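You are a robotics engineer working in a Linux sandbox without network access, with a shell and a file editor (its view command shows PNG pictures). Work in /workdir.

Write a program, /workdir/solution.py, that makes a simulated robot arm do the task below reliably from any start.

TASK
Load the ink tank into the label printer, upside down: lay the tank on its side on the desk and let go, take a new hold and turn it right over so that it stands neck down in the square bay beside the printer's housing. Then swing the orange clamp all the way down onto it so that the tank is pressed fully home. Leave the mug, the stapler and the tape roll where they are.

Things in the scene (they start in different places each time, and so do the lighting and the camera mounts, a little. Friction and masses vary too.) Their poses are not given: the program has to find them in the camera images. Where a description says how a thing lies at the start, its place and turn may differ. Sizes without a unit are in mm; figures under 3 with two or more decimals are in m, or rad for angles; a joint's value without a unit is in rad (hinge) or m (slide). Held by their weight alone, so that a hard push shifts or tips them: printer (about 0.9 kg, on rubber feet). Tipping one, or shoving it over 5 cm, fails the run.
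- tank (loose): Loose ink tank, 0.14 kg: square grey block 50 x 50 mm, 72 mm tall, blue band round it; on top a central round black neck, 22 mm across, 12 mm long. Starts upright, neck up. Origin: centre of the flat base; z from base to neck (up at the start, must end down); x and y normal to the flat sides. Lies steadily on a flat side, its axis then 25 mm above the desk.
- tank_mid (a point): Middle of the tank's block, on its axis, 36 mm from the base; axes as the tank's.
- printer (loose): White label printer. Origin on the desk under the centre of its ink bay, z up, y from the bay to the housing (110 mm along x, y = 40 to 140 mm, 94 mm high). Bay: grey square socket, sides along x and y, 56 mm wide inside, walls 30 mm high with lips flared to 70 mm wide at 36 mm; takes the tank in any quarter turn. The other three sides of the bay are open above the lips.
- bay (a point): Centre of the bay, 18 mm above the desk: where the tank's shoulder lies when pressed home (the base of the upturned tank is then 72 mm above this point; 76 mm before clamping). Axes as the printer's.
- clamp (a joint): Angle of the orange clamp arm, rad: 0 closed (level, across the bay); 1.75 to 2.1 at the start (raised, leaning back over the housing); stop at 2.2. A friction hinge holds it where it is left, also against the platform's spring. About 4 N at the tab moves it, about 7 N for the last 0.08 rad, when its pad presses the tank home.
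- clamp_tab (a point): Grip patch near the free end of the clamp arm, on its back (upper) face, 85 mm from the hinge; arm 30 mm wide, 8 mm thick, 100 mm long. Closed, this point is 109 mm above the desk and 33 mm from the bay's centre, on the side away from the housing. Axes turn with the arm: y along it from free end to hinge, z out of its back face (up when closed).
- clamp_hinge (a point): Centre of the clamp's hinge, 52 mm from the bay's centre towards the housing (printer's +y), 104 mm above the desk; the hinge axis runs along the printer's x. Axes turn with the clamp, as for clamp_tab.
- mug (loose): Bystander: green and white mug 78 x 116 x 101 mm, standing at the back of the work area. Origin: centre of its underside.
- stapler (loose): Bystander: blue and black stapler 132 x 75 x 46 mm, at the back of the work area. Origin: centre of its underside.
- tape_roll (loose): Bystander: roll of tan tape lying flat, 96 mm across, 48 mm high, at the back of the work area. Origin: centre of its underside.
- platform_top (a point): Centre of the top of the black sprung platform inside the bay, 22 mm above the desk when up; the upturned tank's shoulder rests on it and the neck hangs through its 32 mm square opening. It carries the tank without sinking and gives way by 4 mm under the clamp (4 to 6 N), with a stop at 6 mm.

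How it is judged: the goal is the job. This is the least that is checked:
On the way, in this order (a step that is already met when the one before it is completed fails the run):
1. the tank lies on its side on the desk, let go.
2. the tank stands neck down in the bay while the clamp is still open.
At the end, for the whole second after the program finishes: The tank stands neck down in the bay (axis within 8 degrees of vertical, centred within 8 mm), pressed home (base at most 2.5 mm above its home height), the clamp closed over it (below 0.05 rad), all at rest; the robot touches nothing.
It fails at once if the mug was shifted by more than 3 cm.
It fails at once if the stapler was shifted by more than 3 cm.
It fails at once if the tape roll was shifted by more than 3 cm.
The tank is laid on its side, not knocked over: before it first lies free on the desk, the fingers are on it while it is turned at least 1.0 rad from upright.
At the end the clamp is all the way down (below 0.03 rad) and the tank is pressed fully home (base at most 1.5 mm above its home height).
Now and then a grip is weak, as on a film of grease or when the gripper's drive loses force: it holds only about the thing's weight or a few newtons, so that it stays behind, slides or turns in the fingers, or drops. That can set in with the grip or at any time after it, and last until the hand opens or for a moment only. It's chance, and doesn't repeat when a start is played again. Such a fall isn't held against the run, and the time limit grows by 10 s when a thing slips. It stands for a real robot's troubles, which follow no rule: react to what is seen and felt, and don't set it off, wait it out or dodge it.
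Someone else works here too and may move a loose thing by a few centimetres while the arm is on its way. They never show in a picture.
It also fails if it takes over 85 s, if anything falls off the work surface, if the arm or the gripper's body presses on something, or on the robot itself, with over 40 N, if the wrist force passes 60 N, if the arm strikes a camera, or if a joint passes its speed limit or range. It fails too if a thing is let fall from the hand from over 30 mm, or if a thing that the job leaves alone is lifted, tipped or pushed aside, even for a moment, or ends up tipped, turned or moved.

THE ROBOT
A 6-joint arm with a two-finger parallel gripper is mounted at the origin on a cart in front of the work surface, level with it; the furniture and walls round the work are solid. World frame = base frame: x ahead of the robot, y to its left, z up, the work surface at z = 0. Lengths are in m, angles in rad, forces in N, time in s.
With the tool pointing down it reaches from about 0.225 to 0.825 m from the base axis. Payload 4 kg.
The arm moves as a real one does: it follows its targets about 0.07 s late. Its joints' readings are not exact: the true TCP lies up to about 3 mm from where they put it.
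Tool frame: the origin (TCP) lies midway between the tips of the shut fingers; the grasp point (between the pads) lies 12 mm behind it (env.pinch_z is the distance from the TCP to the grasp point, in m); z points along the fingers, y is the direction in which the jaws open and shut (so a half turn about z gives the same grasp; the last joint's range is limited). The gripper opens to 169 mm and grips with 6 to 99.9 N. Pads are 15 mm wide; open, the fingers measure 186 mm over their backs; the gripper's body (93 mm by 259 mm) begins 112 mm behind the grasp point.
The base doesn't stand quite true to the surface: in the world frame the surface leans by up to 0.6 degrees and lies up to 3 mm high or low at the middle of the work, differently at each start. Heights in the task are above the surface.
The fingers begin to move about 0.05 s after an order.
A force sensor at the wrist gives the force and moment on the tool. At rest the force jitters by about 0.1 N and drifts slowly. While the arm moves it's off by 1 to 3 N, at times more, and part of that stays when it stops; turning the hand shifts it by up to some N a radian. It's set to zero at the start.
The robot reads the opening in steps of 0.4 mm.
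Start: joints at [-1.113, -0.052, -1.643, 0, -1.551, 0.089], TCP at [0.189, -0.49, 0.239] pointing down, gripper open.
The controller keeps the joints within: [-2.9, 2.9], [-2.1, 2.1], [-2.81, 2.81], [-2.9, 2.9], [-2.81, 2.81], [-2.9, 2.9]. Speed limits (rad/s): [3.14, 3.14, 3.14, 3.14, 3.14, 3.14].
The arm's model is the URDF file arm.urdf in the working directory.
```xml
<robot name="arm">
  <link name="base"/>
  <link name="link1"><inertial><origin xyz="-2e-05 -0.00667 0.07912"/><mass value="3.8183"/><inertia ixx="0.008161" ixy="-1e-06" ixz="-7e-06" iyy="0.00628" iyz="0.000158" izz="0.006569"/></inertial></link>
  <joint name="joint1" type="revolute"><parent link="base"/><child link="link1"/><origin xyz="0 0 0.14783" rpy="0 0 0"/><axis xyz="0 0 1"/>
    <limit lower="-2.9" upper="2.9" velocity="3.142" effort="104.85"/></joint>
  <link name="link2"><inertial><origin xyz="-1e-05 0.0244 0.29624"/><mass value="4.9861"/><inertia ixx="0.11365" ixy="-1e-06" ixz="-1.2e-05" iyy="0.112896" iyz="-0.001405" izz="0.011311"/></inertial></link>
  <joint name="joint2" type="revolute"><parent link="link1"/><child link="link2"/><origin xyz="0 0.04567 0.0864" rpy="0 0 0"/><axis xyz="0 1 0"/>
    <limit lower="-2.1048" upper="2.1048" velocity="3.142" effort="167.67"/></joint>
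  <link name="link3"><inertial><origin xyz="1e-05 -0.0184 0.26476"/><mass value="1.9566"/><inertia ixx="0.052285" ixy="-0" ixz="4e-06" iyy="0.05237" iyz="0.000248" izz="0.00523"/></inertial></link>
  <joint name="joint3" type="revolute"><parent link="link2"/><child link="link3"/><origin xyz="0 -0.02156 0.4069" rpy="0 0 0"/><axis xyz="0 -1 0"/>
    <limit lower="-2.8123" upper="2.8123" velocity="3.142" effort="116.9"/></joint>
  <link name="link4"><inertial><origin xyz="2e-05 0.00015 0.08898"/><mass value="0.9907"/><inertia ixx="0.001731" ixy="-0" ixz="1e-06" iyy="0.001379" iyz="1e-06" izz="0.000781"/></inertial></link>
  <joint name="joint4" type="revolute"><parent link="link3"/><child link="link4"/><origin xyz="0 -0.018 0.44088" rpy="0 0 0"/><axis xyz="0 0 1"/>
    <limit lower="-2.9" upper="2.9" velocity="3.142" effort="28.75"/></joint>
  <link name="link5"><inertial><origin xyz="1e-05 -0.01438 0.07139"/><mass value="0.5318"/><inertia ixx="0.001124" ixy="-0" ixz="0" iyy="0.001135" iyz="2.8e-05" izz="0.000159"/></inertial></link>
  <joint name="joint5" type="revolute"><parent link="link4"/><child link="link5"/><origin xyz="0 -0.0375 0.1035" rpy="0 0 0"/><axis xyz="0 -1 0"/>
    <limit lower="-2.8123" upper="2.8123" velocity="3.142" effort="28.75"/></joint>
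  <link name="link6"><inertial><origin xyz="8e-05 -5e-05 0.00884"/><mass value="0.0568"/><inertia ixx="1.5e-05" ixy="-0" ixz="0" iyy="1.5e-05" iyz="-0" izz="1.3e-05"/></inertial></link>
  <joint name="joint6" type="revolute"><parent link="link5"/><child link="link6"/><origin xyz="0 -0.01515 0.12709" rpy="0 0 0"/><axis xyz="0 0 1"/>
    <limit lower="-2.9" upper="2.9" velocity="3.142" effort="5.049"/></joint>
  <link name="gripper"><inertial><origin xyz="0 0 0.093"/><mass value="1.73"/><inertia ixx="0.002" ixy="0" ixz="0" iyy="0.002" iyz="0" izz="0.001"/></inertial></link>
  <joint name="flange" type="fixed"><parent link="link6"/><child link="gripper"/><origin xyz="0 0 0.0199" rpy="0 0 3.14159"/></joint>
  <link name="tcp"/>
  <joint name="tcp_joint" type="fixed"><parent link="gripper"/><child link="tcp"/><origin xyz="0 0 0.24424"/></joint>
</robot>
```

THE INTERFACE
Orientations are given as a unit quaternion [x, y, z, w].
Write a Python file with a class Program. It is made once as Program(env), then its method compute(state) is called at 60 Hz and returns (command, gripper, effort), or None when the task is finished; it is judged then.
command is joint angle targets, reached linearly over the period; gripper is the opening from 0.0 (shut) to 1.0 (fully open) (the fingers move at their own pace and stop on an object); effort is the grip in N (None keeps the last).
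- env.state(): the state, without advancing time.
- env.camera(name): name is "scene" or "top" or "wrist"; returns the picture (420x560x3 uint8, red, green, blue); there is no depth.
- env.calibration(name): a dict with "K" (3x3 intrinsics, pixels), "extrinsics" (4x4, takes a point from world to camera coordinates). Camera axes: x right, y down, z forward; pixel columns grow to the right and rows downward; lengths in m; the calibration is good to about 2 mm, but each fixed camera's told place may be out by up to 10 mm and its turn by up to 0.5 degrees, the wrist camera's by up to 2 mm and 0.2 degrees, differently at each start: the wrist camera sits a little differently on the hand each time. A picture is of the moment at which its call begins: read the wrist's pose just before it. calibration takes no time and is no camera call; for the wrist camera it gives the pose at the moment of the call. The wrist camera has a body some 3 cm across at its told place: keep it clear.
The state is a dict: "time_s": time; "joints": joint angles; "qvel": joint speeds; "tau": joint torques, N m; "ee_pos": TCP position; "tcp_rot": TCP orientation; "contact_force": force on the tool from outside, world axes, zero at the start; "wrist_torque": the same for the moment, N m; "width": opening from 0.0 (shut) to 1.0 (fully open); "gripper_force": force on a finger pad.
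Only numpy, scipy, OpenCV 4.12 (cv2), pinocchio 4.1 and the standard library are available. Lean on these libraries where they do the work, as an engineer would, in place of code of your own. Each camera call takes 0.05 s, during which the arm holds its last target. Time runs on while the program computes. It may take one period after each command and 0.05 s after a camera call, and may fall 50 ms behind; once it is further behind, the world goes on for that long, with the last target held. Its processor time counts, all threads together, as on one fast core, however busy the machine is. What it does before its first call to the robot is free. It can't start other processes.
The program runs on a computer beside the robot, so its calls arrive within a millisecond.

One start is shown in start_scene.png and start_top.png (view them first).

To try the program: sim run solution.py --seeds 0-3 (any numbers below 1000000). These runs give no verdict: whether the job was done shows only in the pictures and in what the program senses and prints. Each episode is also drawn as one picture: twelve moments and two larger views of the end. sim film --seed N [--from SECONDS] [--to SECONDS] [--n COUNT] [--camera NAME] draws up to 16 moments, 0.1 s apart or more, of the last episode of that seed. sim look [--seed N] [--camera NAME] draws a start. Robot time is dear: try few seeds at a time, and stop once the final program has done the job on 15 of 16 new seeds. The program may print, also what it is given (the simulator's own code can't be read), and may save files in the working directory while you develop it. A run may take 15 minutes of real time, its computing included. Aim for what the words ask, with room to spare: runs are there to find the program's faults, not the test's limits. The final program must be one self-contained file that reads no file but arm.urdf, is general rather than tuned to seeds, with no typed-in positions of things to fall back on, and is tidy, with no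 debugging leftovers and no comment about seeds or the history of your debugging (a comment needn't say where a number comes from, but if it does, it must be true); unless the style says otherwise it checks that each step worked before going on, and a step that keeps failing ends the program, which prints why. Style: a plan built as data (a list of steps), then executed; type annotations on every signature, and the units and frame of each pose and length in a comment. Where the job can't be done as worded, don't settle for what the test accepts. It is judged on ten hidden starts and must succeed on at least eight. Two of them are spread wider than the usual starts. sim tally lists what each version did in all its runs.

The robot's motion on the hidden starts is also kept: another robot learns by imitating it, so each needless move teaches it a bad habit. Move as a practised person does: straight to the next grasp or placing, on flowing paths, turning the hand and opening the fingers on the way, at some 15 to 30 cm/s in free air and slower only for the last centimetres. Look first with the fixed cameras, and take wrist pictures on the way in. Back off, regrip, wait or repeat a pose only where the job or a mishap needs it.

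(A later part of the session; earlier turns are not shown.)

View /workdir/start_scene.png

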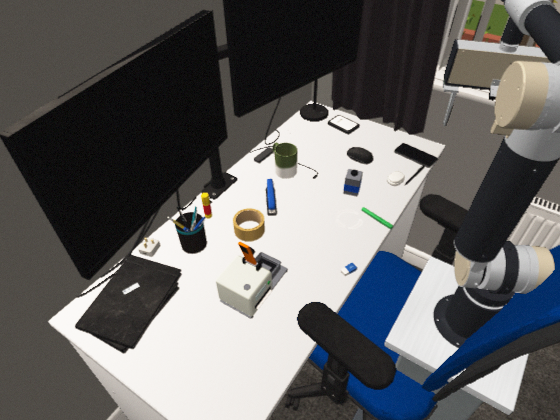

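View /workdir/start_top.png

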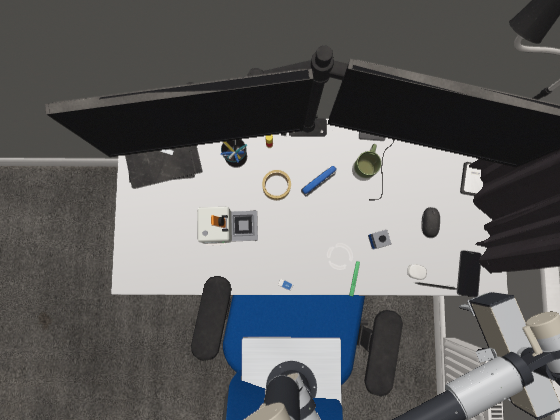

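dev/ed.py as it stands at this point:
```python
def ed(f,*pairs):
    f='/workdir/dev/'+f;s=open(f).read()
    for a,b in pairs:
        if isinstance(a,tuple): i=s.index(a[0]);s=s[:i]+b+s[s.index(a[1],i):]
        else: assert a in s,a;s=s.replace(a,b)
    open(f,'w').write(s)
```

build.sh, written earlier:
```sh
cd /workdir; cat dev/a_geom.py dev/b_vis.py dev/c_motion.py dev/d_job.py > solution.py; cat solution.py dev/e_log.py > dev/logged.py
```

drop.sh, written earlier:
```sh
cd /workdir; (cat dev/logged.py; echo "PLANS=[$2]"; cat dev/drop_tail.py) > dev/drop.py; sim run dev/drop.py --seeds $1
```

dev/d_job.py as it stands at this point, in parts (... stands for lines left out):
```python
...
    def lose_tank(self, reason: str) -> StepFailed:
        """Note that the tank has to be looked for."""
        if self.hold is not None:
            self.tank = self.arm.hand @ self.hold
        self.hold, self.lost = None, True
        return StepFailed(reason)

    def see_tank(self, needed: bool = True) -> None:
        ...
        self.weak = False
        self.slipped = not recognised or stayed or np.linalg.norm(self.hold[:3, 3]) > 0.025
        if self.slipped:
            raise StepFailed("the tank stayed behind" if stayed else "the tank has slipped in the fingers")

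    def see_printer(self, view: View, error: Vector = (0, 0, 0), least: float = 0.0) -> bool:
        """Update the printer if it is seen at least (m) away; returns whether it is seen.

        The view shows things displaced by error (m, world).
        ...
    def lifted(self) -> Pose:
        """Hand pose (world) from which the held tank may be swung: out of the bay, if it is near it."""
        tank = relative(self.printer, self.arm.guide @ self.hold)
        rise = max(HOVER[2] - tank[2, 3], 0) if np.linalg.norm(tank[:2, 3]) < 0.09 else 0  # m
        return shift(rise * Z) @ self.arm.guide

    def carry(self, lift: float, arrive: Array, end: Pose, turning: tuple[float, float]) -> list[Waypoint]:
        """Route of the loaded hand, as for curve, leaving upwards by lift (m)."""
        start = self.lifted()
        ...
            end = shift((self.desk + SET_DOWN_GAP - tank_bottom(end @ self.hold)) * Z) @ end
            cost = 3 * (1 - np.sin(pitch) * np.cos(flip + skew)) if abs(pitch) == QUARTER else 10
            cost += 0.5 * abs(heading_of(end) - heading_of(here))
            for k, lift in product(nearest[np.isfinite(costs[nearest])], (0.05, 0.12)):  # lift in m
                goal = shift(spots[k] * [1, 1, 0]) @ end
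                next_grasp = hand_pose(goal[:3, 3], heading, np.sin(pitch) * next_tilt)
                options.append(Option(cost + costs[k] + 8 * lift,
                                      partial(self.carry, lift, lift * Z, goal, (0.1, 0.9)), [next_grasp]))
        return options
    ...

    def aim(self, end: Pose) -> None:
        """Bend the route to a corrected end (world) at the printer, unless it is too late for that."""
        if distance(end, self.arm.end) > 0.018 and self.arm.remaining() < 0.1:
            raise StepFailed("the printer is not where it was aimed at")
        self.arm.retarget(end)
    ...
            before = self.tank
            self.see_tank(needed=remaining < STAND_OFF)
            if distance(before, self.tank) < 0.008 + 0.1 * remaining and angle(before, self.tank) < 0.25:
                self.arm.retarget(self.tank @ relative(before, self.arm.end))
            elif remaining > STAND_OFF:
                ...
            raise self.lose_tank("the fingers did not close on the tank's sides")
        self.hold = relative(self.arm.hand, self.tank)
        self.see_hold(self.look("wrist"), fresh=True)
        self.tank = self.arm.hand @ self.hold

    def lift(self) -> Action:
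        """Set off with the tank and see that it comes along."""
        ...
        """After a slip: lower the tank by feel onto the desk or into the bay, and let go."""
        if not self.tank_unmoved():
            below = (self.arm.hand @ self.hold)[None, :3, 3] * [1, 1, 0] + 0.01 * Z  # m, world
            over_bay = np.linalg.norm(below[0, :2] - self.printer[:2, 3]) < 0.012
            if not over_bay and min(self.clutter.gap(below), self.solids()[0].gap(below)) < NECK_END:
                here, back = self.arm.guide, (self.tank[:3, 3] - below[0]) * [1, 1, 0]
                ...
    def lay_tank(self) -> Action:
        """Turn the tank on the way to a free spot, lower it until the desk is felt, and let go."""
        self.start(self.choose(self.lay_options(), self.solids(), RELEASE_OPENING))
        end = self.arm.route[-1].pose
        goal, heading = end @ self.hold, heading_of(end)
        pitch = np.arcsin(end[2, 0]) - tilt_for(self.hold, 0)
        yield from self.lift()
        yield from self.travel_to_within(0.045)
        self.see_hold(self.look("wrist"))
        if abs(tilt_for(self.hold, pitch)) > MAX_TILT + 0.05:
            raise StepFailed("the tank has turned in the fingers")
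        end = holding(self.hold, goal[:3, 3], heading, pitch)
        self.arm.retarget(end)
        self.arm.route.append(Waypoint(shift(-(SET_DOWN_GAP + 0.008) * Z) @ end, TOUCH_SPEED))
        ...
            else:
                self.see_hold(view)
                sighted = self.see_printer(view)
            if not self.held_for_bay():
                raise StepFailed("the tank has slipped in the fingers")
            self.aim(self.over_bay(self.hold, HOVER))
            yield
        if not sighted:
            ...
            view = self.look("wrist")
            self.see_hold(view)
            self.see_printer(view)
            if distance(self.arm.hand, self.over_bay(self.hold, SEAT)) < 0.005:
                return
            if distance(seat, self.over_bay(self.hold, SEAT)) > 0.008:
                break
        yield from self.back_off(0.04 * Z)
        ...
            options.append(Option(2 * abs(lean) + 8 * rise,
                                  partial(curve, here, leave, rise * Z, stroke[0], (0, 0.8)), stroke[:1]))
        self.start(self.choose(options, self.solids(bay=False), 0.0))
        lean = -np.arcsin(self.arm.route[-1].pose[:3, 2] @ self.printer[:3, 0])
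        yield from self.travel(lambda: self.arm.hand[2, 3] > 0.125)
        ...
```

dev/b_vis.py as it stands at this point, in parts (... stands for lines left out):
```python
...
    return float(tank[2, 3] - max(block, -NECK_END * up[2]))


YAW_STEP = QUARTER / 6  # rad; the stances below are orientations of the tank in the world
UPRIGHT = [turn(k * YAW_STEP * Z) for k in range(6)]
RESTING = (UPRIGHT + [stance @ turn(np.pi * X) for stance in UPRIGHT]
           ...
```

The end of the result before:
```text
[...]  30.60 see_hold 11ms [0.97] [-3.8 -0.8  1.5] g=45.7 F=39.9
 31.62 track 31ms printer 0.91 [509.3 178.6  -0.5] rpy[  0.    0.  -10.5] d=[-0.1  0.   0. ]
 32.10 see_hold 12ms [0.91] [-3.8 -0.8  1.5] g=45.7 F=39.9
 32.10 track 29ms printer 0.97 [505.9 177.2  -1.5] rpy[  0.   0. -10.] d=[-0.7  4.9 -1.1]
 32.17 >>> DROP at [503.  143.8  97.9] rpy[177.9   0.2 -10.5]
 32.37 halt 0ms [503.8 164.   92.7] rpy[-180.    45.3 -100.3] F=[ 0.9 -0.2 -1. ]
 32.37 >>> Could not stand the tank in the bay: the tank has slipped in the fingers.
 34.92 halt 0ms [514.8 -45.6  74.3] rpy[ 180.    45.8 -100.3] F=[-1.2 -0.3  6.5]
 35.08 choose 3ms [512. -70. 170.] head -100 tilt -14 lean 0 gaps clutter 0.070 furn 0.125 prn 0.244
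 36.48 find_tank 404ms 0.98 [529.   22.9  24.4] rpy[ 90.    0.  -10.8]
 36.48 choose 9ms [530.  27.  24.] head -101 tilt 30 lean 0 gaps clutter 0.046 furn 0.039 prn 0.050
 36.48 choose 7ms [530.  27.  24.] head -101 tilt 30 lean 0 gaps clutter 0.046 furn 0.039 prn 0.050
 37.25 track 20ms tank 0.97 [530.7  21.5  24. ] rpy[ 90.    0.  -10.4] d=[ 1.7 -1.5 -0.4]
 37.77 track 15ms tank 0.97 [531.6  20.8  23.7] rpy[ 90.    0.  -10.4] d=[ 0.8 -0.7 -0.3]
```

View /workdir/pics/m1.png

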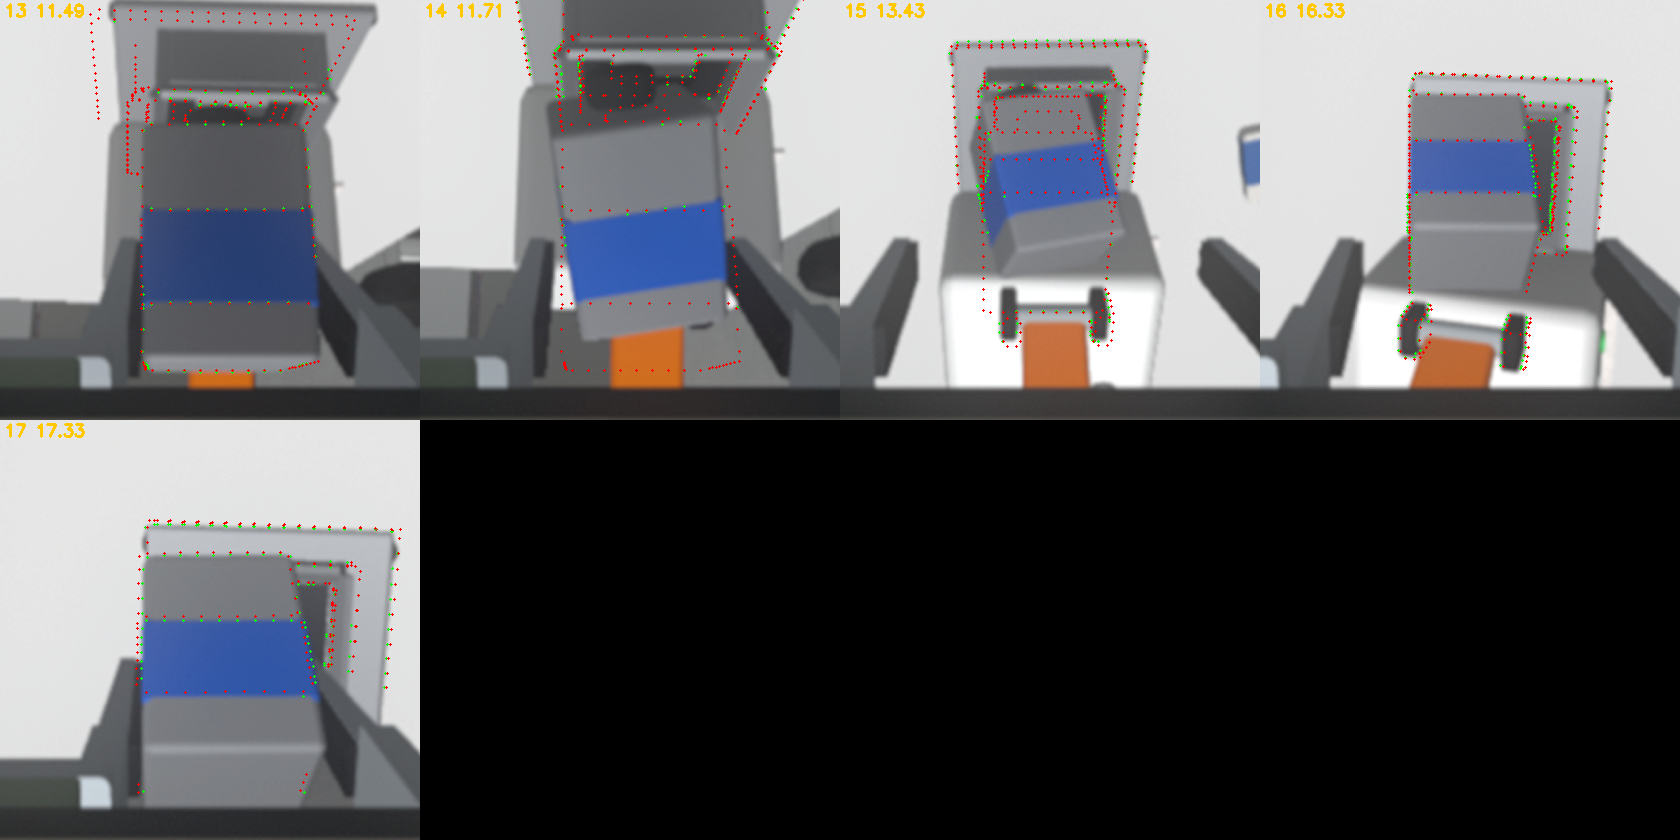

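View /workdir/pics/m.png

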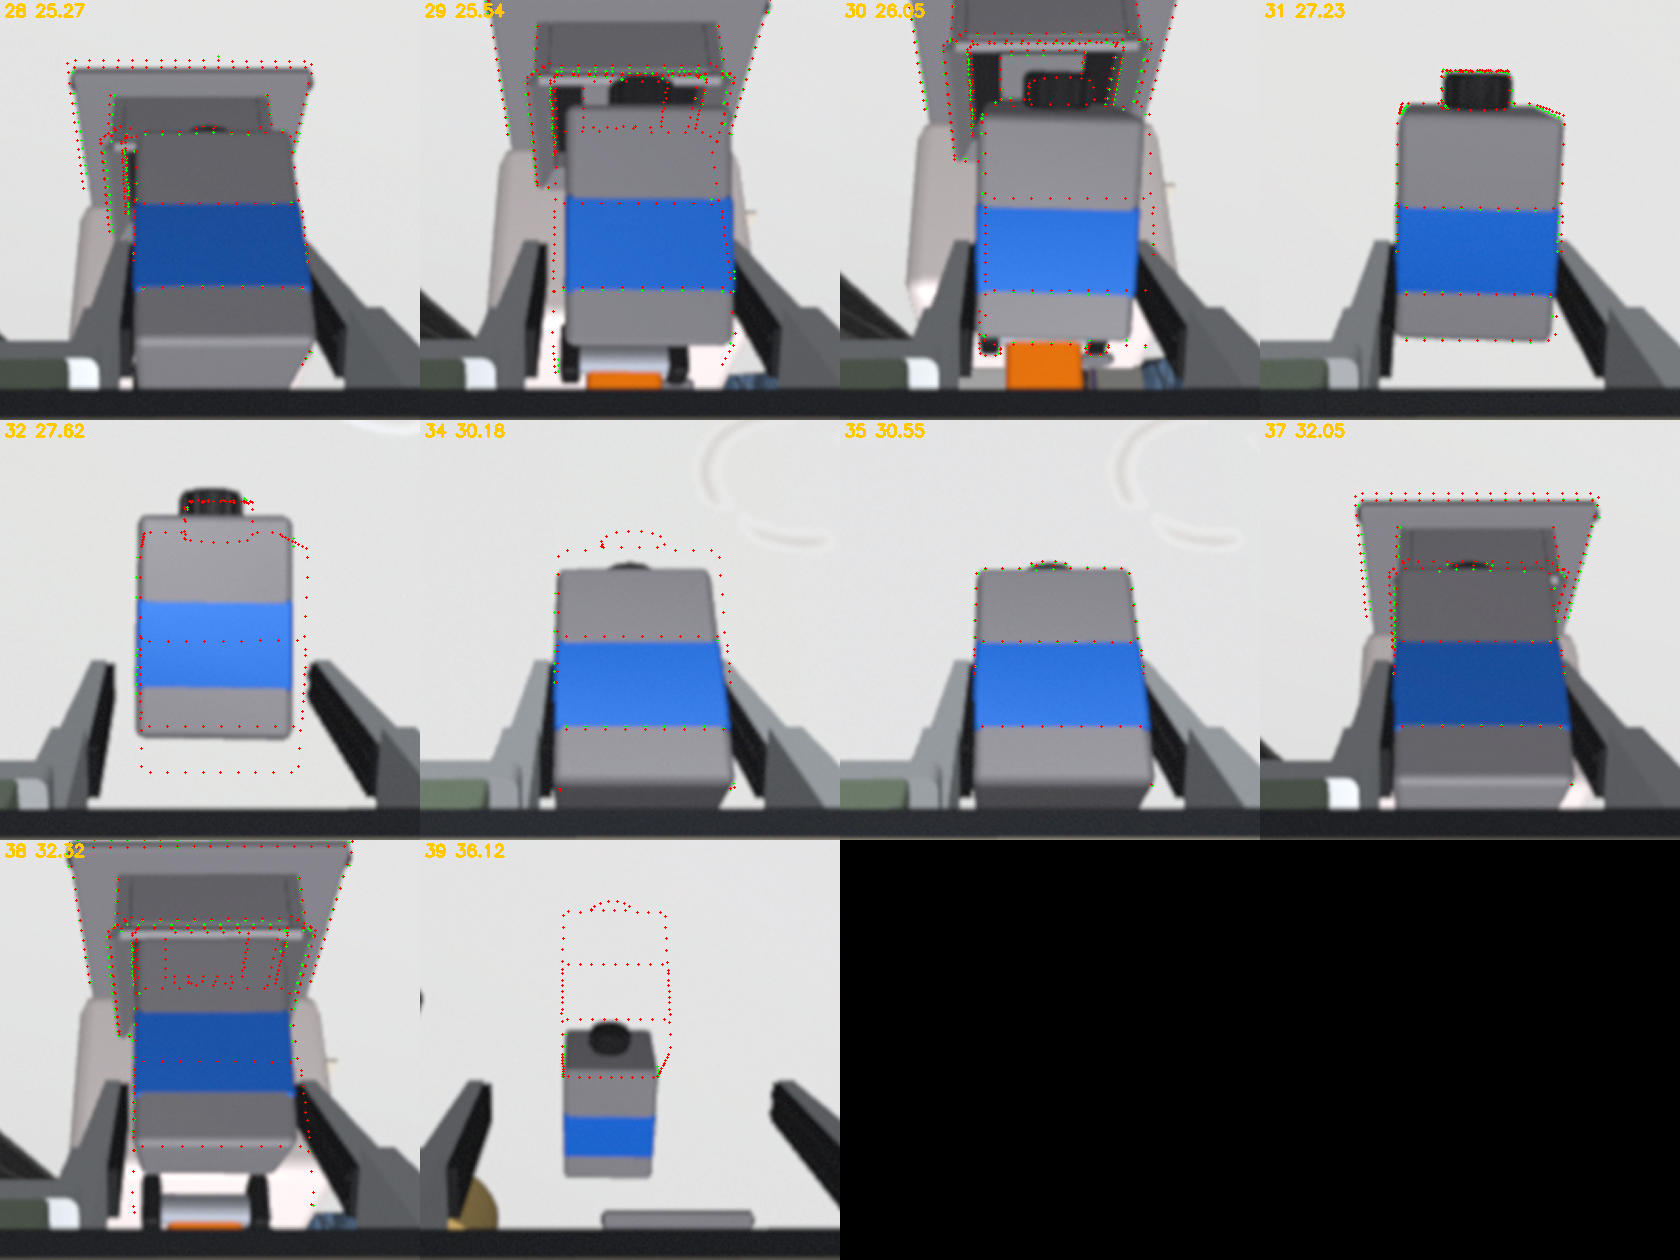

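```bash
cd /workdir/dev; python - <<'E'
from ed import ed
ed('d_job.py',(("        rise = max(HOVER[2]","    def carry("),'''        if np.linalg.norm(tank[:2, 3]) > 0.09:
            return self.arm.guide
        rise = max(HOVER[2] - tank[2, 3], 0)                                          # m
        back = max(0.012 - HOUSING.gap(apply(tank, TANK.edges(0.005)[0])).min(), 0)  # m
        return shift(rise * Z - back * self.printer[:3, 1]) @ self.arm.guide

'''),
("""else "the tank has slipped in the fingers")
""","""else "the tank has slipped in the fingers")
        if not fresh and distance(before, self.hold) + TANK_HALF * angle(before, self.hold) > 0.008:
            raise StepFailed("the tank has shifted in the fingers")
"""),
("""        if abs(tilt_for(self.hold, pitch)) > MAX_TILT + 0.05:
            raise StepFailed("the tank has turned in the fingers")
""",""),
("""            if not self.held_for_bay():
                raise StepFailed("the tank has slipped in the fingers")
""",""),
("""            if distance(self.arm.hand, self.over_bay(self.hold, SEAT)) < 0.005:
                return
""",""),
("        self.tank = self.arm.hand @ self.hold\n        yield from self.release()\n        self.see_tank()","        self.tank = settled(self.arm.hand @ self.hold)\n        yield from self.release()\n        self.see_tank()"),
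("self.printer[:2, 3]) < 0.012","self.printer[:2, 3]) < 0.025"),
("(0.05, 0.12)):","(0.05, 0.085, 0.13)):"),("costs[k] + 8 * lift","costs[k] + 15 * lift"),
("self.arm.route[-1].pose","self.arm.end"))
ed('b_vis.py',("YAW_STEP =",'''def settled(tank: Pose) -> Pose:
    """A tank (world) after it has rocked onto the face that was most nearly underneath."""
    axis = tank[:3, np.abs(tank[2, :3]).argmax()]
    flat = placed(turn(np.cross(np.sign(axis[2]) * axis, Z)) @ tank, tank[:3, 3])
    return shift((tank_bottom(tank) - tank_bottom(flat)) * Z) @ flat


YAW_STEP ='''))
E
cd ..; sh dev/build.sh; sh dev/drop.sh 9 "[(1,'r',.075)]";  sh dev/drop.sh 11 "[(0,'t',.5),(1,'r',.07)]"; awk 'length>112{print FILENAME":"FNR": "length}' dev/[a-d]_*.py; cat dev/d_job.py | head -330
```

```bash
cd /workdir; sed -n '331,$p' dev/d_job.py
```

```text
seed 9: ran (27.87 s, 1.1 s of it while the program computed)
  peaks (forces smoothed over 0.04 s; joint_speed as a share of its limit): {'wrist_N': 18.26, 'joint_speed': 0.51}; upsets: ['tank was moved 22 mm at 2.2 s']
  printed:
     10.99 DROP at [484.4   0.9  97.4] rpy[171.2   0.4   7.9]
     11.34 Could not stand the tank in the bay: the tank has slipped in the fingers.
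     26.57 The tank is loaded and the clamp is closed.
    data/r_24051 halts ['6.62', '11.34', '14.22', '21.45', '25.82'] weak grip [11.0583 11.2917]
seed 9 drawn, picture: /workdir/pics/film_24_9.png
1 run
seed 11: ran (28.62 s, 2.76 s of it while the program computed)
  peaks (forces smoothed over 0.04 s; joint_speed as a share of its limit): {'wrist_N': 16.13, 'joint_speed': 0.6}
  printed:
      4.24 DROP at [ 529.1 -348.3   38.1] rpy[ 1.8 -0.  22.9]
      4.54 Could not lay the tank on its side: the tank has shifted in the fingers.
      4.71 Could not lay the tank on its side: the tank has slipped in the fingers.
     15.16 DROP at [396.  205.6  96.4] rpy[176.6  -0.2 -12.7]
     15.47 Could not stand the tank in the bay: the tank has shifted in the fingers.
     15.57 Could not stand the tank in the bay: the tank has slipped in the fingers.
     27.32 The tank is loaded and the clamp is closed.
    data/r_37975 halts ['4.54', '4.71', '4.97', '10.53', '15.47', '15.57', '15.61', '22.59', '26.57'] weak grip [ 3.8417 15.5083]
seed 11 drawn, picture: /workdir/pics/film_25_11.png
1 run
dev/b_vis.py:103: 113
dev/b_vis.py:125: 115
dev/b_vis.py:133: 119
dev/b_vis.py:143: 113
dev/b_vis.py:153: 114
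dev/b_vis.py:193: 121
dev/d_job.py:61: 121
dev/d_job.py:208: 114
# ----------------------------------------------------------------------------------- the job

GRIP_FORCE = 40.0   # N
TOUCH_FORCE = 3.0   # N, tells that the held tank has been set down
BUMP_FORCE = 12.0   # N, ends a move through free air
PRESS_FORCE = 14.0  # N, on the closed clamp
SET_DOWN_GAP = 0.008  # m, above the desk, from where the tank is lowered by feel
FINGER_HALF = 0.0075  # m, half the width of a fingertip
BAY_AIM = 0.0022 * Y  # m, printer axes: touching the walls showed that the camera puts the bay this short
SEAT = np.array([0, 0, PLATFORM_TOP + TANK_HALF])    # m, printer frame: middle of the seated tank
HOVER = np.array([0, 0, LIP_TOP + NECK_END + 0.010])  # m, printer frame: the same, clear of the lips


class Job:
    """What is known about the scene, and the actions that the plan's steps are made of."""

    def __init__(self, env: Any) -> None:
        self.env = env
        self.arm = Arm(env)
        self.tank: Pose              # m, world, where it last was
        self.printer: Pose           # m, world
        self.clamp: float            # rad, 0 when closed
        self.scene_error: Array      # m, world: how far the scene camera sees things displaced
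        self.desk = 0.0              # m, world z of the desk where the tank was found
        self.clutter: Clutter | None = None
        self.hold: Pose | None = None  # m, hand frame: the tank while it is gripped
        self.slipped = False         # the tank is between the fingers, but cannot be carried like that
        self.weak = False            # the grip has felt weak since the hold was last seen
        self.looked = 0.0            # s, time of the last picture
        self.lost = False            # the tank is not where it was thought to be
        self.pressed = False         # the clamp has been felt to stop at its closed height
        self.laid = False            # the tank has lain free on its side

    # What the plan asks about.

    def unsurveyed(self) -> bool:
        return self.clutter is None

    def tank_slipped(self) -> bool:
        return self.tank_held() and self.slipped

    def tank_let_go(self) -> bool:
        return not self.tank_held()

    def tank_lost(self) -> bool:
        return self.lost

    def tank_free(self) -> bool:
        return not (self.unsurveyed() or self.lost or self.tank_held())

    def tank_held(self) -> bool:
        return self.hold is not None

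    def tank_unmoved(self) -> bool:
        return distance(self.arm.hand @ self.hold, self.tank) < 0.008

    def tank_lying(self) -> bool:
        return self.tank_free() and abs(self.tank[2, 2]) < 0.15 and self.tank[2, 3] < TANK_WIDTH / 2 + 0.008

    def tank_turnable(self) -> bool:
        return self.tank_free() and self.laid and bool(self.choose(self.second_grasps(), self.solids(), RELEASE_OPENING))

    def held_for_bay(self) -> bool:
        return self.tank_held() and self.laid and suits_bay(self.hold)

    def tank_seated(self) -> bool:
        if not self.tank_free():
            return False
        tank = relative(self.printer, self.tank)
        return tank[2, 2] < -0.98 and np.abs(tank[:3, 3] - SEAT).max() < 0.007

    def clamp_closed(self) -> bool:
        return self.pressed and self.clamp < 0.25  # rad; the picture only backs up the touch

    # Looking.

    def printer_shape(self) -> list[Shape]:
        """The printer and its clamp (world)."""
        return [PRINTER.at(self.printer), CLAMP.at(clamp_pose(self.printer, self.clamp))]

    def look(self, camera: str) -> View:
        """Take a picture."""
        self.arm.state = self.env.state()
        self.looked = self.arm.state["time_s"]
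        hand = hand_shape(self.arm.width).at(self.arm.hand)
        calibration = self.env.calibration(camera)
        return View(self.env.camera(camera), calibration, hand)

    def lose_tank(self, reason: str) -> StepFailed:
        """Note that the tank has to be looked for."""
        if self.hold is not None:
            self.tank = self.arm.hand @ self.hold
        self.hold, self.lost = None, True
        return StepFailed(reason)

    def see_tank(self, needed: bool = True) -> None:
        """Update the free tank from a wrist picture; it is lost if it is needed there and not seen."""
        match = self.look("wrist").track(TANK, self.tank, self.printer_shape(), TANK_BEVEL)
        if match.score > GOOD_MATCH:
            self.tank = match.pose
            self.laid |= self.tank_lying()
        elif needed:
            raise self.lose_tank("the tank is not where it was")

    def see_hold(self, view: View, fresh: bool = False) -> None:
        """Update the hold from a wrist picture; unless the grip is fresh, only if it has slipped."""
        hand, others = self.arm.hand, self.printer_shape()
        fit = partial(view.fit, TANK, others=others, axes=hand, bevel=TANK_BEVEL)
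        match = fit(hand @ self.hold, (0.005, 0.005, 0.005, 0, 0, 0) if fresh else (0, 0.0001, 0, 0, 0, 0))
        if match.score < SURE_MATCH or not view.shows_marks(match.pose):
            guesses = [placed(turn(swing * hand[:3, 1]) @ match.pose, match.pose[:3, 3])
                       for swing in np.linspace(-1.5, 1.5, 11)]
            slipped = best(fit(rough, (0.02, 0.002, 0.02, 0, 0.15, 0)) for rough in
                           (match.pose, view.search(TANK, guesses, 0.04, others, 0.004)[0].pose))
            if slipped.score > max(match.score + 0.05, GOOD_MATCH):
                match = slipped
        before, recognised = self.hold, match.score > GOOD_MATCH or view.shows_marks(match.pose)
        if recognised:
            self.hold = relative(hand, match.pose)
        stayed = not fresh and distance(before, self.hold) > 0.005 and self.tank_unmoved()
        self.weak = False
        self.slipped = not recognised or stayed or np.linalg.norm(self.hold[:3, 3]) > 0.025
        if self.slipped:
            raise StepFailed("the tank stayed behind" if stayed else "the tank has slipped in the fingers")
        if not fresh and distance(before, self.hold) + TANK_HALF * angle(before, self.hold) > 0.008:
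            raise StepFailed("the tank has shifted in the fingers")

    def see_printer(self, view: View, error: Vector = (0, 0, 0), least: float = 0.0) -> bool:
        """Update the printer if it is seen at least (m) away; returns whether it is seen.

        The view shows things displaced by error (m, world).
        """
        tank = self.tank if self.hold is None else self.arm.hand @ self.hold
        cover = union(TANK.at(tank), CLAMP.at(clamp_pose(self.printer, self.clamp))).at(shift(error))
        match = view.track(PRINTER, shift(error) @ self.printer, [cover._replace(halves=cover.halves + 0.002)])
        printer = relative(shift(error), match.pose)
        if match.score > GOOD_MATCH and distance(printer, self.printer) >= least:
            self.printer = printer
        return match.score > GOOD_MATCH

    def see_clamp(self, view: View, printer: Pose) -> None:
        """Update the clamp's angle from a picture that shows the printer at this pose (world)."""
        others = [PRINTER.at(printer)]
        guesses = [clamp_pose(printer, opening) for opening in np.arange(0, 2.25, 0.15)]
        match = best(view.fit(CLAMP, guess, (0.002, 0.002, 0, 0.1, 0, 0), others, printer)
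                     for guess in (guesses[0], view.search(CLAMP, guesses, 0, others, 0.005)[0].pose))
        self.clamp = -float(pin.log3(relative(printer, match.pose)[:3, :3])[0])

    # Choosing moves.

    def solids(self, bay: bool = True) -> list[Shape]:
        """The parts of the printer to keep clear of (world), with or without the bay."""
        parts = [HOUSING, box((-0.015, -CLAMP_LENGTH, -0.014), (0.015, 0, CLAMP_BACK))
                 .at(clamp_pose(np.eye(4), self.clamp))]
        if bay:
            parts += [box((-0.037, -0.037, 0), (0.037, 0.037, LIP_TOP)),
                      box((-0.050, -0.046, 0), (0.050, 0.044, 0.008))]
        return [union(*parts).at(self.printer)]

    def choose(self, options: Iterable[Option], solids: Sequence[Shape],
               opening: float = REACH_OPENING) -> list[Waypoint]:
        """The quickest route that keeps clear of everything, with the fingers opening (m) apart.

        Solids (world) count besides the furniture and the clutter. Empty if no option is safe.
        """
        probes = hand_probes(opening)
        load = np.zeros((0, 3)) if self.hold is None else TANK.at(self.hold).edges(0.03)[0]
        lowest, chosen = np.inf, []
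        for option in sorted(options, key=lambda option: option.cost)[:150]:
            if option.cost >= lowest - 0.05:
                break
            route = option.route()
            poses = [point.pose for point in route[:0:-2][::-1] or route]
            points = np.vstack([apply(pose, probes) for pose in [*poses, *option.later]])
            if points[:, 2].min() < 0.003:
                continue
            points = np.vstack([points] + [apply(pose, load) for pose in poses])
            cost = option.cost
            for obstacle in (self.clutter, *solids, FURNITURE):
                if cost < lowest:
                    cost += crowding(obstacle.gap(points).min())
            if cost < lowest:
                cost += self.arm.strain([*poses, *option.later])
            if cost < lowest:
                lowest, chosen = cost, route
        return chosen

    def start(self, route: list[Waypoint]) -> None:
        """Set off along a chosen route."""
        if not route:
            raise StepFailed("no safe way was found")
        self.arm.route.extend(route)

    def way_to(self, grasp: Pose) -> list[Waypoint]:
        """Route to a grasp (world): a mere swing if the fingers are already round the tank."""
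        here = self.arm.guide
        if distance(here, grasp) < 0.015 and here[:3, 1] @ grasp[:3, 1] > 0.98:
            return [Waypoint(grasp, NEAR_SPEED)]
        route = []
        if here[2, 3] < grasp[2, 3] + 0.055:
            here = shift(STAND_OFF * way_out(here)) @ here
            route.append(Waypoint(here, NEAR_SPEED))
        entry = shift(STAND_OFF * way_out(grasp)) @ grasp
        way = entry[:3, 3] - here[:3, 3]  # m, world axes
        askew = abs(way @ grasp[:3, 1]) + 0.05 * abs(heading_of(grasp) - heading_of(here))  # m
        arch = max(0.2 * np.linalg.norm(way), min(askew, 0.05))                             # m
        leave = way * [0.4, 0.4, 0] + max(way[2] + arch / 2, 0) * Z
        return route + curve(here, leave, arch * way_out(grasp), entry, (0, 0.85)) + [Waypoint(grasp, NEAR_SPEED)]

    def grasp_option(self, grasp: Pose, tilt: float, end_tilt: float, swivel: float,
                     later: Sequence[Pose] = ()) -> Option:
        """Reaching for a grasp (world), after which the hand goes from tilt to end_tilt and swivels (rad)."""
        cost = duration(self.arm.guide, [Waypoint(grasp, FREE_SPEED)]) + tilting(tilt, end_tilt)
        if distance(self.arm.guide, grasp) < 0.2:  # too near to turn on the way
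            swivel += 2 * abs(heading_of(grasp) - heading_of(self.arm.guide))
        return Option(cost + 0.7 * swivel, partial(self.way_to, grasp), later)

    def over_bay(self, hold: Pose, middle: Array) -> Pose:
        """Hand pose (world) that has a held tank (hand frame) neck down at middle (m, printer frame).

        The hand leans away from the housing.
        """
        return holding(hold, apply(self.printer, middle + BAY_AIM), self.away(), 0)

    def away(self) -> float:
        """Azimuth (rad) from the housing to the bay."""
        return azimuth(-self.printer[:3, 1])

    def first_grasps(self) -> list[Option]:
        """Grasps from which the tank can be laid on its side, neck away from the printer."""
        options = []
        for (grasp, tilt), pitch in product(grasps(self.tank, 0), (QUARTER, -QUARTER)):
            end_tilt = tilt_for(relative(grasp, self.tank), pitch)
            if abs(end_tilt) < MAX_TILT:
                flip = QUARTER - pitch
                swivel = abs(self.away() + flip - heading_of(grasp)) + flip
                options.append(self.grasp_option(grasp, tilt, end_tilt, swivel))
        return options

    def second_grasps(self) -> list[Option]:
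        """Grasps from which the tank can be stood in the bay, the fingers clear of the lips."""
        options = []
        for grasp, tilt in grasps(self.tank, -0.004):
            hold = relative(grasp, self.tank)
            if suits_bay(hold):
                swivel = abs(self.away() - heading_of(grasp))
                later = [self.over_bay(hold, HOVER), self.over_bay(hold, SEAT + 0.01 * Z)]
                options.append(self.grasp_option(grasp, tilt, tilt_for(hold, 0), swivel, later))
        return options

    def lifted(self) -> Pose:
        """Hand pose (world) from which the held tank may be swung: out of the bay, if it is near it."""
        tank = relative(self.printer, self.arm.guide @ self.hold)
        if np.linalg.norm(tank[:2, 3]) > 0.09:
            return self.arm.guide
        rise = max(HOVER[2] - tank[2, 3], 0)                                          # m
        back = max(0.012 - HOUSING.gap(apply(tank, TANK.edges(0.005)[0])).min(), 0)  # m
        return shift(rise * Z - back * self.printer[:3, 1]) @ self.arm.guide

    def carry(self, lift: float, arrive: Array, end: Pose, turning: tuple[float, float]) -> list[Waypoint]:
        """Route of the loaded hand, as for curve, leaving upwards by lift (m)."""
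        start = self.lifted()
        return [Waypoint(start, NEAR_SPEED)] + curve(start, lift * Z, arrive, end, turning)

    def entry_cost(self, tilt: float) -> float:
        """Cost (s) of coming to the bay with this tilt (rad) of the hand."""
        points = apply(hand_pose(apply(self.printer, SEAT), self.away(), tilt), hand_probes(RELEASE_OPENING))
        return tilting(tilt, tilt + QUARTER) + sum(crowding(obstacle.gap(points).min())
                                                   for obstacle in (self.clutter, FURNITURE))

    def lay_options(self) -> list[Option]:
        """Places for the held tank: best on its side with the neck pointing away from the printer."""
        here = self.arm.guide
        xs, ys = np.meshgrid(*(np.arange(low + 0.09, high - 0.09, 0.03) for low, high in WORK_AREA.T))
        spots = np.column_stack([xs.ravel(), ys.ravel(), np.full(xs.size, 0.01)])  # m, world
        room = np.minimum(self.clutter.gap(spots), self.solids()[0].gap(spots) - 0.08) - NECK_END
        costs = crowding(room) + sum(np.linalg.norm(spots - pose[:3, 3], axis=1) ** 2
                                     for pose in (here, here, self.printer)) / FREE_SPEED
        nearest = np.argsort(costs)[:20]
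        next_tilt = QUARTER + min(GRASP_TILTS[:5], key=self.entry_cost)
        options = []
        for pitch, flip, skew in product((QUARTER, -QUARTER, np.pi, 0), (0, np.pi), (0, -0.35, 0.35)):
            if abs(tilt_for(self.hold, pitch)) > MAX_TILT:
                continue
            heading = self.away() + flip + skew
            end = holding(self.hold, np.zeros(3), heading, pitch)
            end = shift((self.desk + SET_DOWN_GAP - tank_bottom(end @ self.hold)) * Z) @ end
            cost = 3 * (1 - np.sin(pitch) * np.cos(flip + skew)) if abs(pitch) == QUARTER else 10
            cost += 0.5 * abs(heading_of(end) - heading_of(here))
            for k, lift in product(nearest[np.isfinite(costs[nearest])], (0.05, 0.085, 0.13)):  # lift in m
                goal = shift(spots[k] * [1, 1, 0]) @ end
                next_grasp = hand_pose(goal[:3, 3], heading, np.sin(pitch) * next_tilt)
                options.append(Option(cost + costs[k] + 15 * lift,
                                      partial(self.carry, lift, lift * Z, goal, (0.1, 0.9)), [next_grasp]))
        return options

    # Moving.

    def watch_grip(self) -> None:
        """Notice a held tank leaving the fingers."""
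        if self.tank_held() and self.arm.width < TANK_WIDTH - 0.006:
            raise self.lose_tank("the tank has left the fingers")

    def travel(self, until: Callable[[], bool] | None = None) -> Action:
        """Follow the route until a condition is met or the hand is at rest, minding grip and bumps."""
        while self.arm.moving and not (until and until()):
            yield
            self.watch_grip()
            if np.linalg.norm(self.arm.steady_force(5)) > BUMP_FORCE:
                yield from self.recoil()
            if self.tank_held() and not self.slipped:
                firm = self.arm.state["gripper_force"] > GRIP_FORCE / 2
                if self.weak and (firm or self.arm.state["time_s"] > self.looked + 0.3):
                    self.see_hold(self.look("wrist"))
                self.weak |= not firm

    def travel_to_within(self, remaining: float) -> Action:
        """Follow the route until less than remaining (m) is left of it."""
        yield from self.travel(lambda: self.arm.remaining() < remaining)

    def recoil(self) -> Action:
        """Draw back from a bump and fail the step."""
        push = self.arm.steady_force(5)
        self.arm.halt(self.arm.hand)
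        yield from self.back_off(0.01 * push / np.linalg.norm(push) + 0.005 * Z)
        while self.arm.moving:
            yield
        if not self.tank_held():
            self.lost = True
        elif not self.slipped:
```

```text
            self.see_hold(self.look("wrist"))
        raise StepFailed("the hand bumped into something")

    def aim(self, end: Pose) -> None:
        """Bend the route to a corrected end (world) at the printer, unless it is too late for that."""
        if distance(end, self.arm.end) > 0.018 and self.arm.remaining() < 0.1:
            raise StepFailed("the printer is not where it was aimed at")
        self.arm.retarget(end)

    def back_off(self, offset: Array) -> Action:
        """Start away by an offset (m, world); whatever follows flows on from this move."""
        self.arm.route.append(Waypoint(shift(offset) @ self.arm.guide, 1.5 * NEAR_SPEED))
        while self.arm.route:
            yield

    def feel(self, limit: float) -> Action:
        """Follow the route until the upward force has risen by limit (N).

        Returns the extra force (N, world axes) at that moment, or None if the route ran out.
        """
        usual = self.arm.steady_force(24)
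        while self.arm.moving:
            yield
            self.watch_grip()
            extra = self.arm.steady_force(2) - usual
            if extra[2] > limit or np.linalg.norm(extra[:2]) > limit + BUMP_FORCE / 2:
                target = self.arm.forward(self.arm.joints)
                target[2, 3] = self.arm.hand[2, 3]
                self.arm.halt(target)
                return extra
        return None

    def fingers(self, opening: float, enough: float = np.inf) -> Action:
        """Order an opening (m), and wait until the fingers stop or are wider than enough (m)."""
        self.arm.opening = opening
        widths: deque[float] = deque(maxlen=6)
        for tick in range(120):
            yield
            widths.append(self.arm.width)
            if widths[-1] > enough or (tick > 12 and np.ptp(widths) < 0.0005):
                return

    def release(self) -> Action:
        """Let go of the tank."""
        self.hold = None
        yield from self.fingers(RELEASE_OPENING, TANK_WIDTH + 0.015)

    def pick(self, options: Callable[[], list[Option]], opening: float) -> Action:
        """Reach for the tank with an opening (m), aiming by wrist pictures on the way in, and grip it."""
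        self.start(self.choose(options(), self.solids(), opening))
        self.arm.opening = opening
        for remaining in (0.16, 0.075):  # m
            if self.arm.remaining() < 1.2 * remaining:
                continue
            yield from self.travel_to_within(remaining)
            before = self.tank
            self.see_tank(needed=remaining < STAND_OFF)
            if distance(before, self.tank) < 0.008 + 0.1 * remaining and angle(before, self.tank) < 0.25:
                self.arm.retarget(self.tank @ relative(before, self.arm.end))
            elif remaining > STAND_OFF:
                self.arm.route.clear()
                self.start(self.choose(options(), self.solids(), opening))
            else:
                raise StepFailed("the tank has been moved")
        yield from self.travel_to_within(0.004)
        yield from self.fingers(0.0)
        if abs(self.arm.width - TANK_WIDTH) > 0.005:
            raise self.lose_tank("the fingers did not close on the tank's sides")
        self.hold = relative(self.arm.hand, self.tank)
        self.see_hold(self.look("wrist"), fresh=True)
        self.tank = self.arm.hand @ self.hold

    def lift(self) -> Action:
        """Set off with the tank and see that it comes along."""
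        height = self.arm.hand[2, 3]  # m, world z
        yield from self.travel(lambda: self.arm.hand[2, 3] > height + 0.008)
        self.see_hold(self.look("wrist"))

    # The steps.

    def survey(self) -> Action:
        """Find the printer, the clamp, the tank and the clutter with the two fixed cameras."""
        top, scene = self.look("top"), self.look("scene")
        printers = [top.find_printer()]
        printers.append(scene.track(PRINTER, printers[0].pose))
        seeds = scene.blobs(BLUE, 0.03)[:5] + top.blobs(GREY, 0.06)[:7]
        rough = [top.search(TANK, [placed(stance, seed) for stance in UPRIGHT[::2]], 0.04, cell=0.004)[0]
                 for seed in seeds]
        pairs = [[view.find_tank([top.at_height(pose, TANK_HALF)[:3, 3]], UPRIGHT) for view in (top, scene)]
                 for _, pose in sorted(rough, key=lambda match: -match.score)[:2]]
        tanks = max(pairs, key=agreement, default=[])
        if min(agreement(printers), agreement(tanks)) < GOOD_MATCH - 0.05:
            raise StepFailed("the fixed cameras do not show both the printer and the tank")
        first, second = max(printers, tanks, key=agreement)
        self.scene_error = (second.pose[:3, 3] - first.pose[:3, 3]) / 2
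        self.printer = shift(self.scene_error) @ printers[0].pose
        self.tank = shift(self.scene_error) @ tanks[0].pose
        self.see_clamp(top, printers[0].pose)
        self.clutter = Clutter((top, scene), (-self.scene_error, self.scene_error),
                               union(TANK.at(self.tank), FURNITURE, *self.solids()))
        yield

    def set_down(self) -> Action:
        """After a slip: lower the tank by feel onto the desk or into the bay, and let go."""
        if not self.tank_unmoved():
            below = (self.arm.hand @ self.hold)[None, :3, 3] * [1, 1, 0] + 0.01 * Z  # m, world
            over_bay = np.linalg.norm(below[0, :2] - self.printer[:2, 3]) < 0.025
            if not over_bay and min(self.clutter.gap(below), self.solids()[0].gap(below)) < NECK_END:
                here, back = self.arm.guide, (self.tank[:3, 3] - below[0]) * [1, 1, 0]
                self.start(curve(here, 0.06 * Z, 0.04 * Z, shift(back + 0.02 * Z) @ here))
                yield from self.travel()
            self.start([Waypoint(shift((0.02 - self.arm.guide[2, 3]) * Z) @ self.arm.guide, 2 * TOUCH_SPEED)])
            yield from self.feel(TOUCH_FORCE)
            self.tank = self.arm.hand @ self.hold
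            self.lost = True
        yield from self.release()
        if not self.lost:
            self.see_tank()

    def find_again(self) -> Action:
        """After a mishap: open the hand, draw back to where the wrist camera sees the spot, and look."""
        yield from self.fingers(REACH_OPENING, TANK_WIDTH + 0.015)
        here, spot = self.arm.guide, self.tank[:3, 3] * [1, 1, 0]
        options = []
        for lean, rise in product((0, 0.25, 0.5), (0.17, 0.24)):  # rad towards the robot, m
            tilted = hand_pose(spot, heading_of(here), 0.3 * np.arcsin(here[2, 0]))
            goal = placed(turn(-lean * Y) @ tilted, spot) @ shift((-0.02, 0, -rise))
            options.append(Option(lean + 5 * rise + (distance(here, goal) < 0.02),
                                  partial(curve, here, 0.5 * distance(here, goal) * Z, 0 * Z, goal, (0.2, 1))))
        self.start(self.choose(options, self.solids(bay=False)))
        yield from self.travel()
        for camera in ("wrist", "scene", "top"):
            view = self.look(camera)
            seeds = sorted(view.blobs(BLUE, 0.04), key=lambda seed: np.linalg.norm(seed - spot))[:3]
            match = view.find_tank(seeds + [spot + 0.03 * Z], RESTING)
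            if camera == "wrist" and match.score < SURE_MATCH:
                self.see_printer(view)
                printer, seated = self.printer_shape(), self.printer @ shift(SEAT) @ turn(np.pi * X)
                match = best([match, view.track(TANK, seated, printer, TANK_BEVEL)])
                if match.score < SURE_MATCH:
                    match = best([match, view.find_leaning_tank(seeds[:1] + [seated[:3, 3]], printer)])
            if match.score > GOOD_MATCH:
                self.tank, self.lost = match.pose, False
                self.laid |= self.tank_lying()
                return

    def take_tank(self) -> Action:
        """Grip the tank so that it can be laid on its side."""
        yield from self.pick(self.first_grasps, REACH_OPENING)
        if abs(tank_bottom(self.tank)) < 0.008:
            self.desk = tank_bottom(self.tank)

    def lay_tank(self) -> Action:
        """Turn the tank on the way to a free spot, lower it until the desk is felt, and let go."""
        self.start(self.choose(self.lay_options(), self.solids(), RELEASE_OPENING))
        end = self.arm.end
        goal, heading = end @ self.hold, heading_of(end)
        pitch = np.arcsin(end[2, 0]) - tilt_for(self.hold, 0)
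        yield from self.lift()
        yield from self.travel_to_within(0.045)
        self.see_hold(self.look("wrist"))
        end = holding(self.hold, goal[:3, 3], heading, pitch)
        self.arm.retarget(end)
        self.arm.route.append(Waypoint(shift(-(SET_DOWN_GAP + 0.008) * Z) @ end, TOUCH_SPEED))
        yield from self.travel(lambda: self.arm.hand[2, 3] < end[2, 3] + 0.002)
        yield from self.feel(TOUCH_FORCE)
        self.tank = settled(self.arm.hand @ self.hold)
        yield from self.release()
        self.see_tank()
        scene = self.look("scene")
        match = scene.track(TANK, shift(self.scene_error) @ self.tank, bevel=TANK_BEVEL)
        if match.score > SURE_MATCH:
            self.scene_error = match.pose[:3, 3] - self.tank[:3, 3]
            self.printer[2, 3] = self.desk
        self.see_printer(scene, self.scene_error)

    def take_new_hold(self) -> Action:
        """Grip the lying tank from its base's side, so that it can be turned neck down."""
        yield from self.pick(self.second_grasps, RELEASE_OPENING)

    def load_tank(self) -> Action:
        """Turn the tank neck down on the way to the bay, lower it onto the platform, and let go."""
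        end = self.over_bay(self.hold, HOVER)
        size = min(distance(self.lifted(), end) / 0.15, 1)
        arrive = size * (0.02 * Z - 0.05 * self.printer[:3, 1])  # m, world axes
        options = [Option(8 * lift, partial(self.carry, size * lift, arrive, end, (0.08, 0.8)))
                   for lift in (0.08, 0.13, 0.18)]  # m
        self.start(self.choose(options, self.solids(bay=False), TANK_WIDTH))
        yield from self.lift()
        for camera, remaining in (("scene", 0.17), ("wrist", 0.06), ("wrist", 0.015)):  # m
            yield from self.travel_to_within(remaining)
            view = self.look(camera)
            if camera == "scene":
                sighted = self.see_printer(view, self.scene_error, 0.012)
            else:
                self.see_hold(view)
                sighted = self.see_printer(view)
            self.aim(self.over_bay(self.hold, HOVER))
            yield
        if not sighted:
            raise StepFailed("the bay is not seen under the tank")
        yield from self.lower_into_bay()
        self.tank = self.arm.hand @ self.hold
        yield from self.release()
        yield from self.back_off(0.03 * Z - 0.04 * self.arm.guide[:3, 2])
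        self.see_tank()
        if not self.tank_seated():
            raise self.lose_tank("the tank is not seen on the platform")

    def lower_into_bay(self) -> Action:
        """Lower the tank until the platform is felt.

        If it meets a lip instead, try to either side along printer y, which the camera judges worst.
        """
        side = 0.0
        for aside in (0, 0.0025, -0.0025, 0.005):  # m
            mouth = self.over_bay(self.hold, side * aside * Y + (LIP_TOP + TANK_HALF + 0.003) * Z)
            seat = self.over_bay(self.hold, side * aside * Y + SEAT)
            self.arm.route.append(Waypoint(mouth, NEAR_SPEED / 2))
            if side:
                yield from self.travel()
            self.arm.route.append(Waypoint(shift(-0.005 * Z) @ seat, 1.3 * TOUCH_SPEED))
            yield from self.travel(lambda: self.arm.hand[2, 3] < mouth[2, 3] + 0.001)
            push = yield from self.feel(TOUCH_FORCE)
            if push is None or self.arm.hand[2, 3] < seat[2, 3] + 0.005:
                return
            side = side or (-1 if push @ self.printer[:3, 1] < -1 else 1)
            view = self.look("wrist")
            self.see_hold(view)
            self.see_printer(view)
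            if distance(seat, self.over_bay(self.hold, SEAT)) > 0.008:
                break
        yield from self.back_off(0.04 * Z)
        yield from self.travel()
        raise StepFailed("the tank does not go down into the bay")

    def clamp_stroke(self, lean: float) -> list[Waypoint]:
        """Route of the shut fingers from behind the clamp until it is nearly closed.

        The hand leans along the hinge by lean (rad). While the clamp leans back, the fingers' side
        pushes its free end; after that their tips push on the tab.
        """
        fingers = turn(lean * Y) @ hand_pose(np.zeros(3), -QUARTER, 0) @ shift(-self.arm.tip * Z)
        tip = np.array([0, FINGER_HALF, FINGER_HALF * abs(np.sin(lean))])  # m, printer axes, from the contact
        route = []
        for opening in np.linspace(self.clamp + 0.22, 0.1, 16):
            reach = CLAMP_LENGTH if opening > QUARTER else CLAMP_TAB
            contact = apply(clamp_pose(np.eye(4), opening), np.array([0, -reach, CLAMP_BACK]))
            route.append(Waypoint(self.printer @ shift(contact + tip - (reach - CLAMP_TAB) * Z) @ fingers,
                                  NEAR_SPEED))
        return route

    def close_clamp(self) -> Action:
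        """Reach over the clamp, push it round and down until it is felt to stop, and lift away."""
        here, options = self.arm.guide, []
        for lean, rise in product(np.linspace(-0.54, 0.54, 7), (0.08, 0.11)):  # rad, m
            stroke = [point.pose for point in self.clamp_stroke(lean)]
            leave = max(stroke[0][2, 3] + rise - here[2, 3], 0) * Z
            options.append(Option(2 * abs(lean) + 8 * rise,
                                  partial(curve, here, leave, rise * Z, stroke[0], (0, 0.8)), stroke[:1]))
        self.start(self.choose(options, self.solids(bay=False), 0.0))
        lean = -np.arcsin(self.arm.end[:3, 2] @ self.printer[:3, 0])
        yield from self.travel(lambda: self.arm.hand[2, 3] > 0.125)
        self.arm.opening = 0.0
        yield from self.travel_to_within(0.085)
        desk = self.printer[2, 3]  # m, world z, better judged from close by
        self.see_printer(self.look("wrist"))
        self.printer[2, 3] = desk
        self.tank = placed(self.tank, apply(self.printer, SEAT))
        stroke = self.clamp_stroke(lean)
        self.aim(stroke[0].pose)
        yield from self.travel(lambda: not self.arm.route)
        self.arm.route.extend(stroke + [Waypoint(shift(-0.017 * Z) @ stroke[-1].pose, TOUCH_SPEED)])
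        stop = yield from self.feel(PRESS_FORCE)
        self.pressed = stop is not None and self.arm.hand[2, 3] < stroke[-1].pose[2, 3]
        yield from self.back_off(0.05 * Z)
        yield from self.travel()
        self.see_clamp(self.look("wrist"), self.printer)


# ---------------------------------------------------------------------------------- the plan

class Step(NamedTuple):
    """One step of the plan."""

    name: str
    ready: Callable[[Job], bool]      # the step can begin
    action: Callable[[Job], Action]
    worked: Callable[[Job], bool]     # checked before going on


PLAN = [
    Step("look over the desk", Job.unsurveyed, Job.survey, Job.tank_free),
    Step("take the tank", Job.tank_free, Job.take_tank, Job.tank_held),
    Step("lay the tank on its side", Job.tank_held, Job.lay_tank, Job.tank_lying),
    Step("take a new hold", Job.tank_turnable, Job.take_new_hold, Job.held_for_bay),
    Step("stand the tank in the bay", Job.held_for_bay, Job.load_tank, Job.tank_seated),
    Step("close the clamp", Job.tank_seated, Job.close_clamp, Job.clamp_closed),
]
RECOVERY = [
    Step("set the slipped tank down", Job.tank_slipped, Job.set_down, Job.tank_let_go),
    Step("find the tank again", Job.tank_lost, Job.find_again, Job.tank_free),
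]
MAX_FAILURES = 5  # of any one step


def execute(job: Job, plan: Sequence[Step], recovery: Sequence[Step]) -> Action:
    """Run the plan in order; after a mishap, recover and resume at the latest step that can begin."""
    failures: Counter[str] = Counter()
    pending = list(plan)
    while True:
        if not pending:
            resume = next(step for step in [*recovery, *reversed(plan)] if step.ready(job))
            pending = [resume] if resume in recovery else list(plan[plan.index(resume):])
        step = pending.pop(0)
        try:
            yield from step.action(job)
            if not step.worked(job):
                raise StepFailed(f"the check {step.worked.__name__} was not met")
        except StepFailed as failure:
            job.arm.halt()
            pending = []
            failures[step.name] += 1
            print(f"Could not {step.name}: {failure}.")
            if failures[step.name] >= MAX_FAILURES:
                print(f"Giving up: this step has failed {MAX_FAILURES} times.")
                return
        else:
            if step is plan[-1]:
                print("The tank is loaded and the clamp is closed.")
                return


class Program:
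    """The robot's program: advances the plan by one period per call."""

    def __init__(self, env: Any) -> None:
        self.job = Job(env)
        self.run = execute(self.job, PLAN, RECOVERY)

    def compute(self, state: dict[str, Any]) -> tuple[Array, float, float] | None:
        """Joint targets (rad), opening (0 to 1) and grip (N); None when finished."""
        arm = self.job.arm
        arm.state = state
        try:
            next(self.run)
        except StopIteration:
            return None
        return arm.advance(), arm.opening / FULL_OPENING, GRIP_FORCE
```

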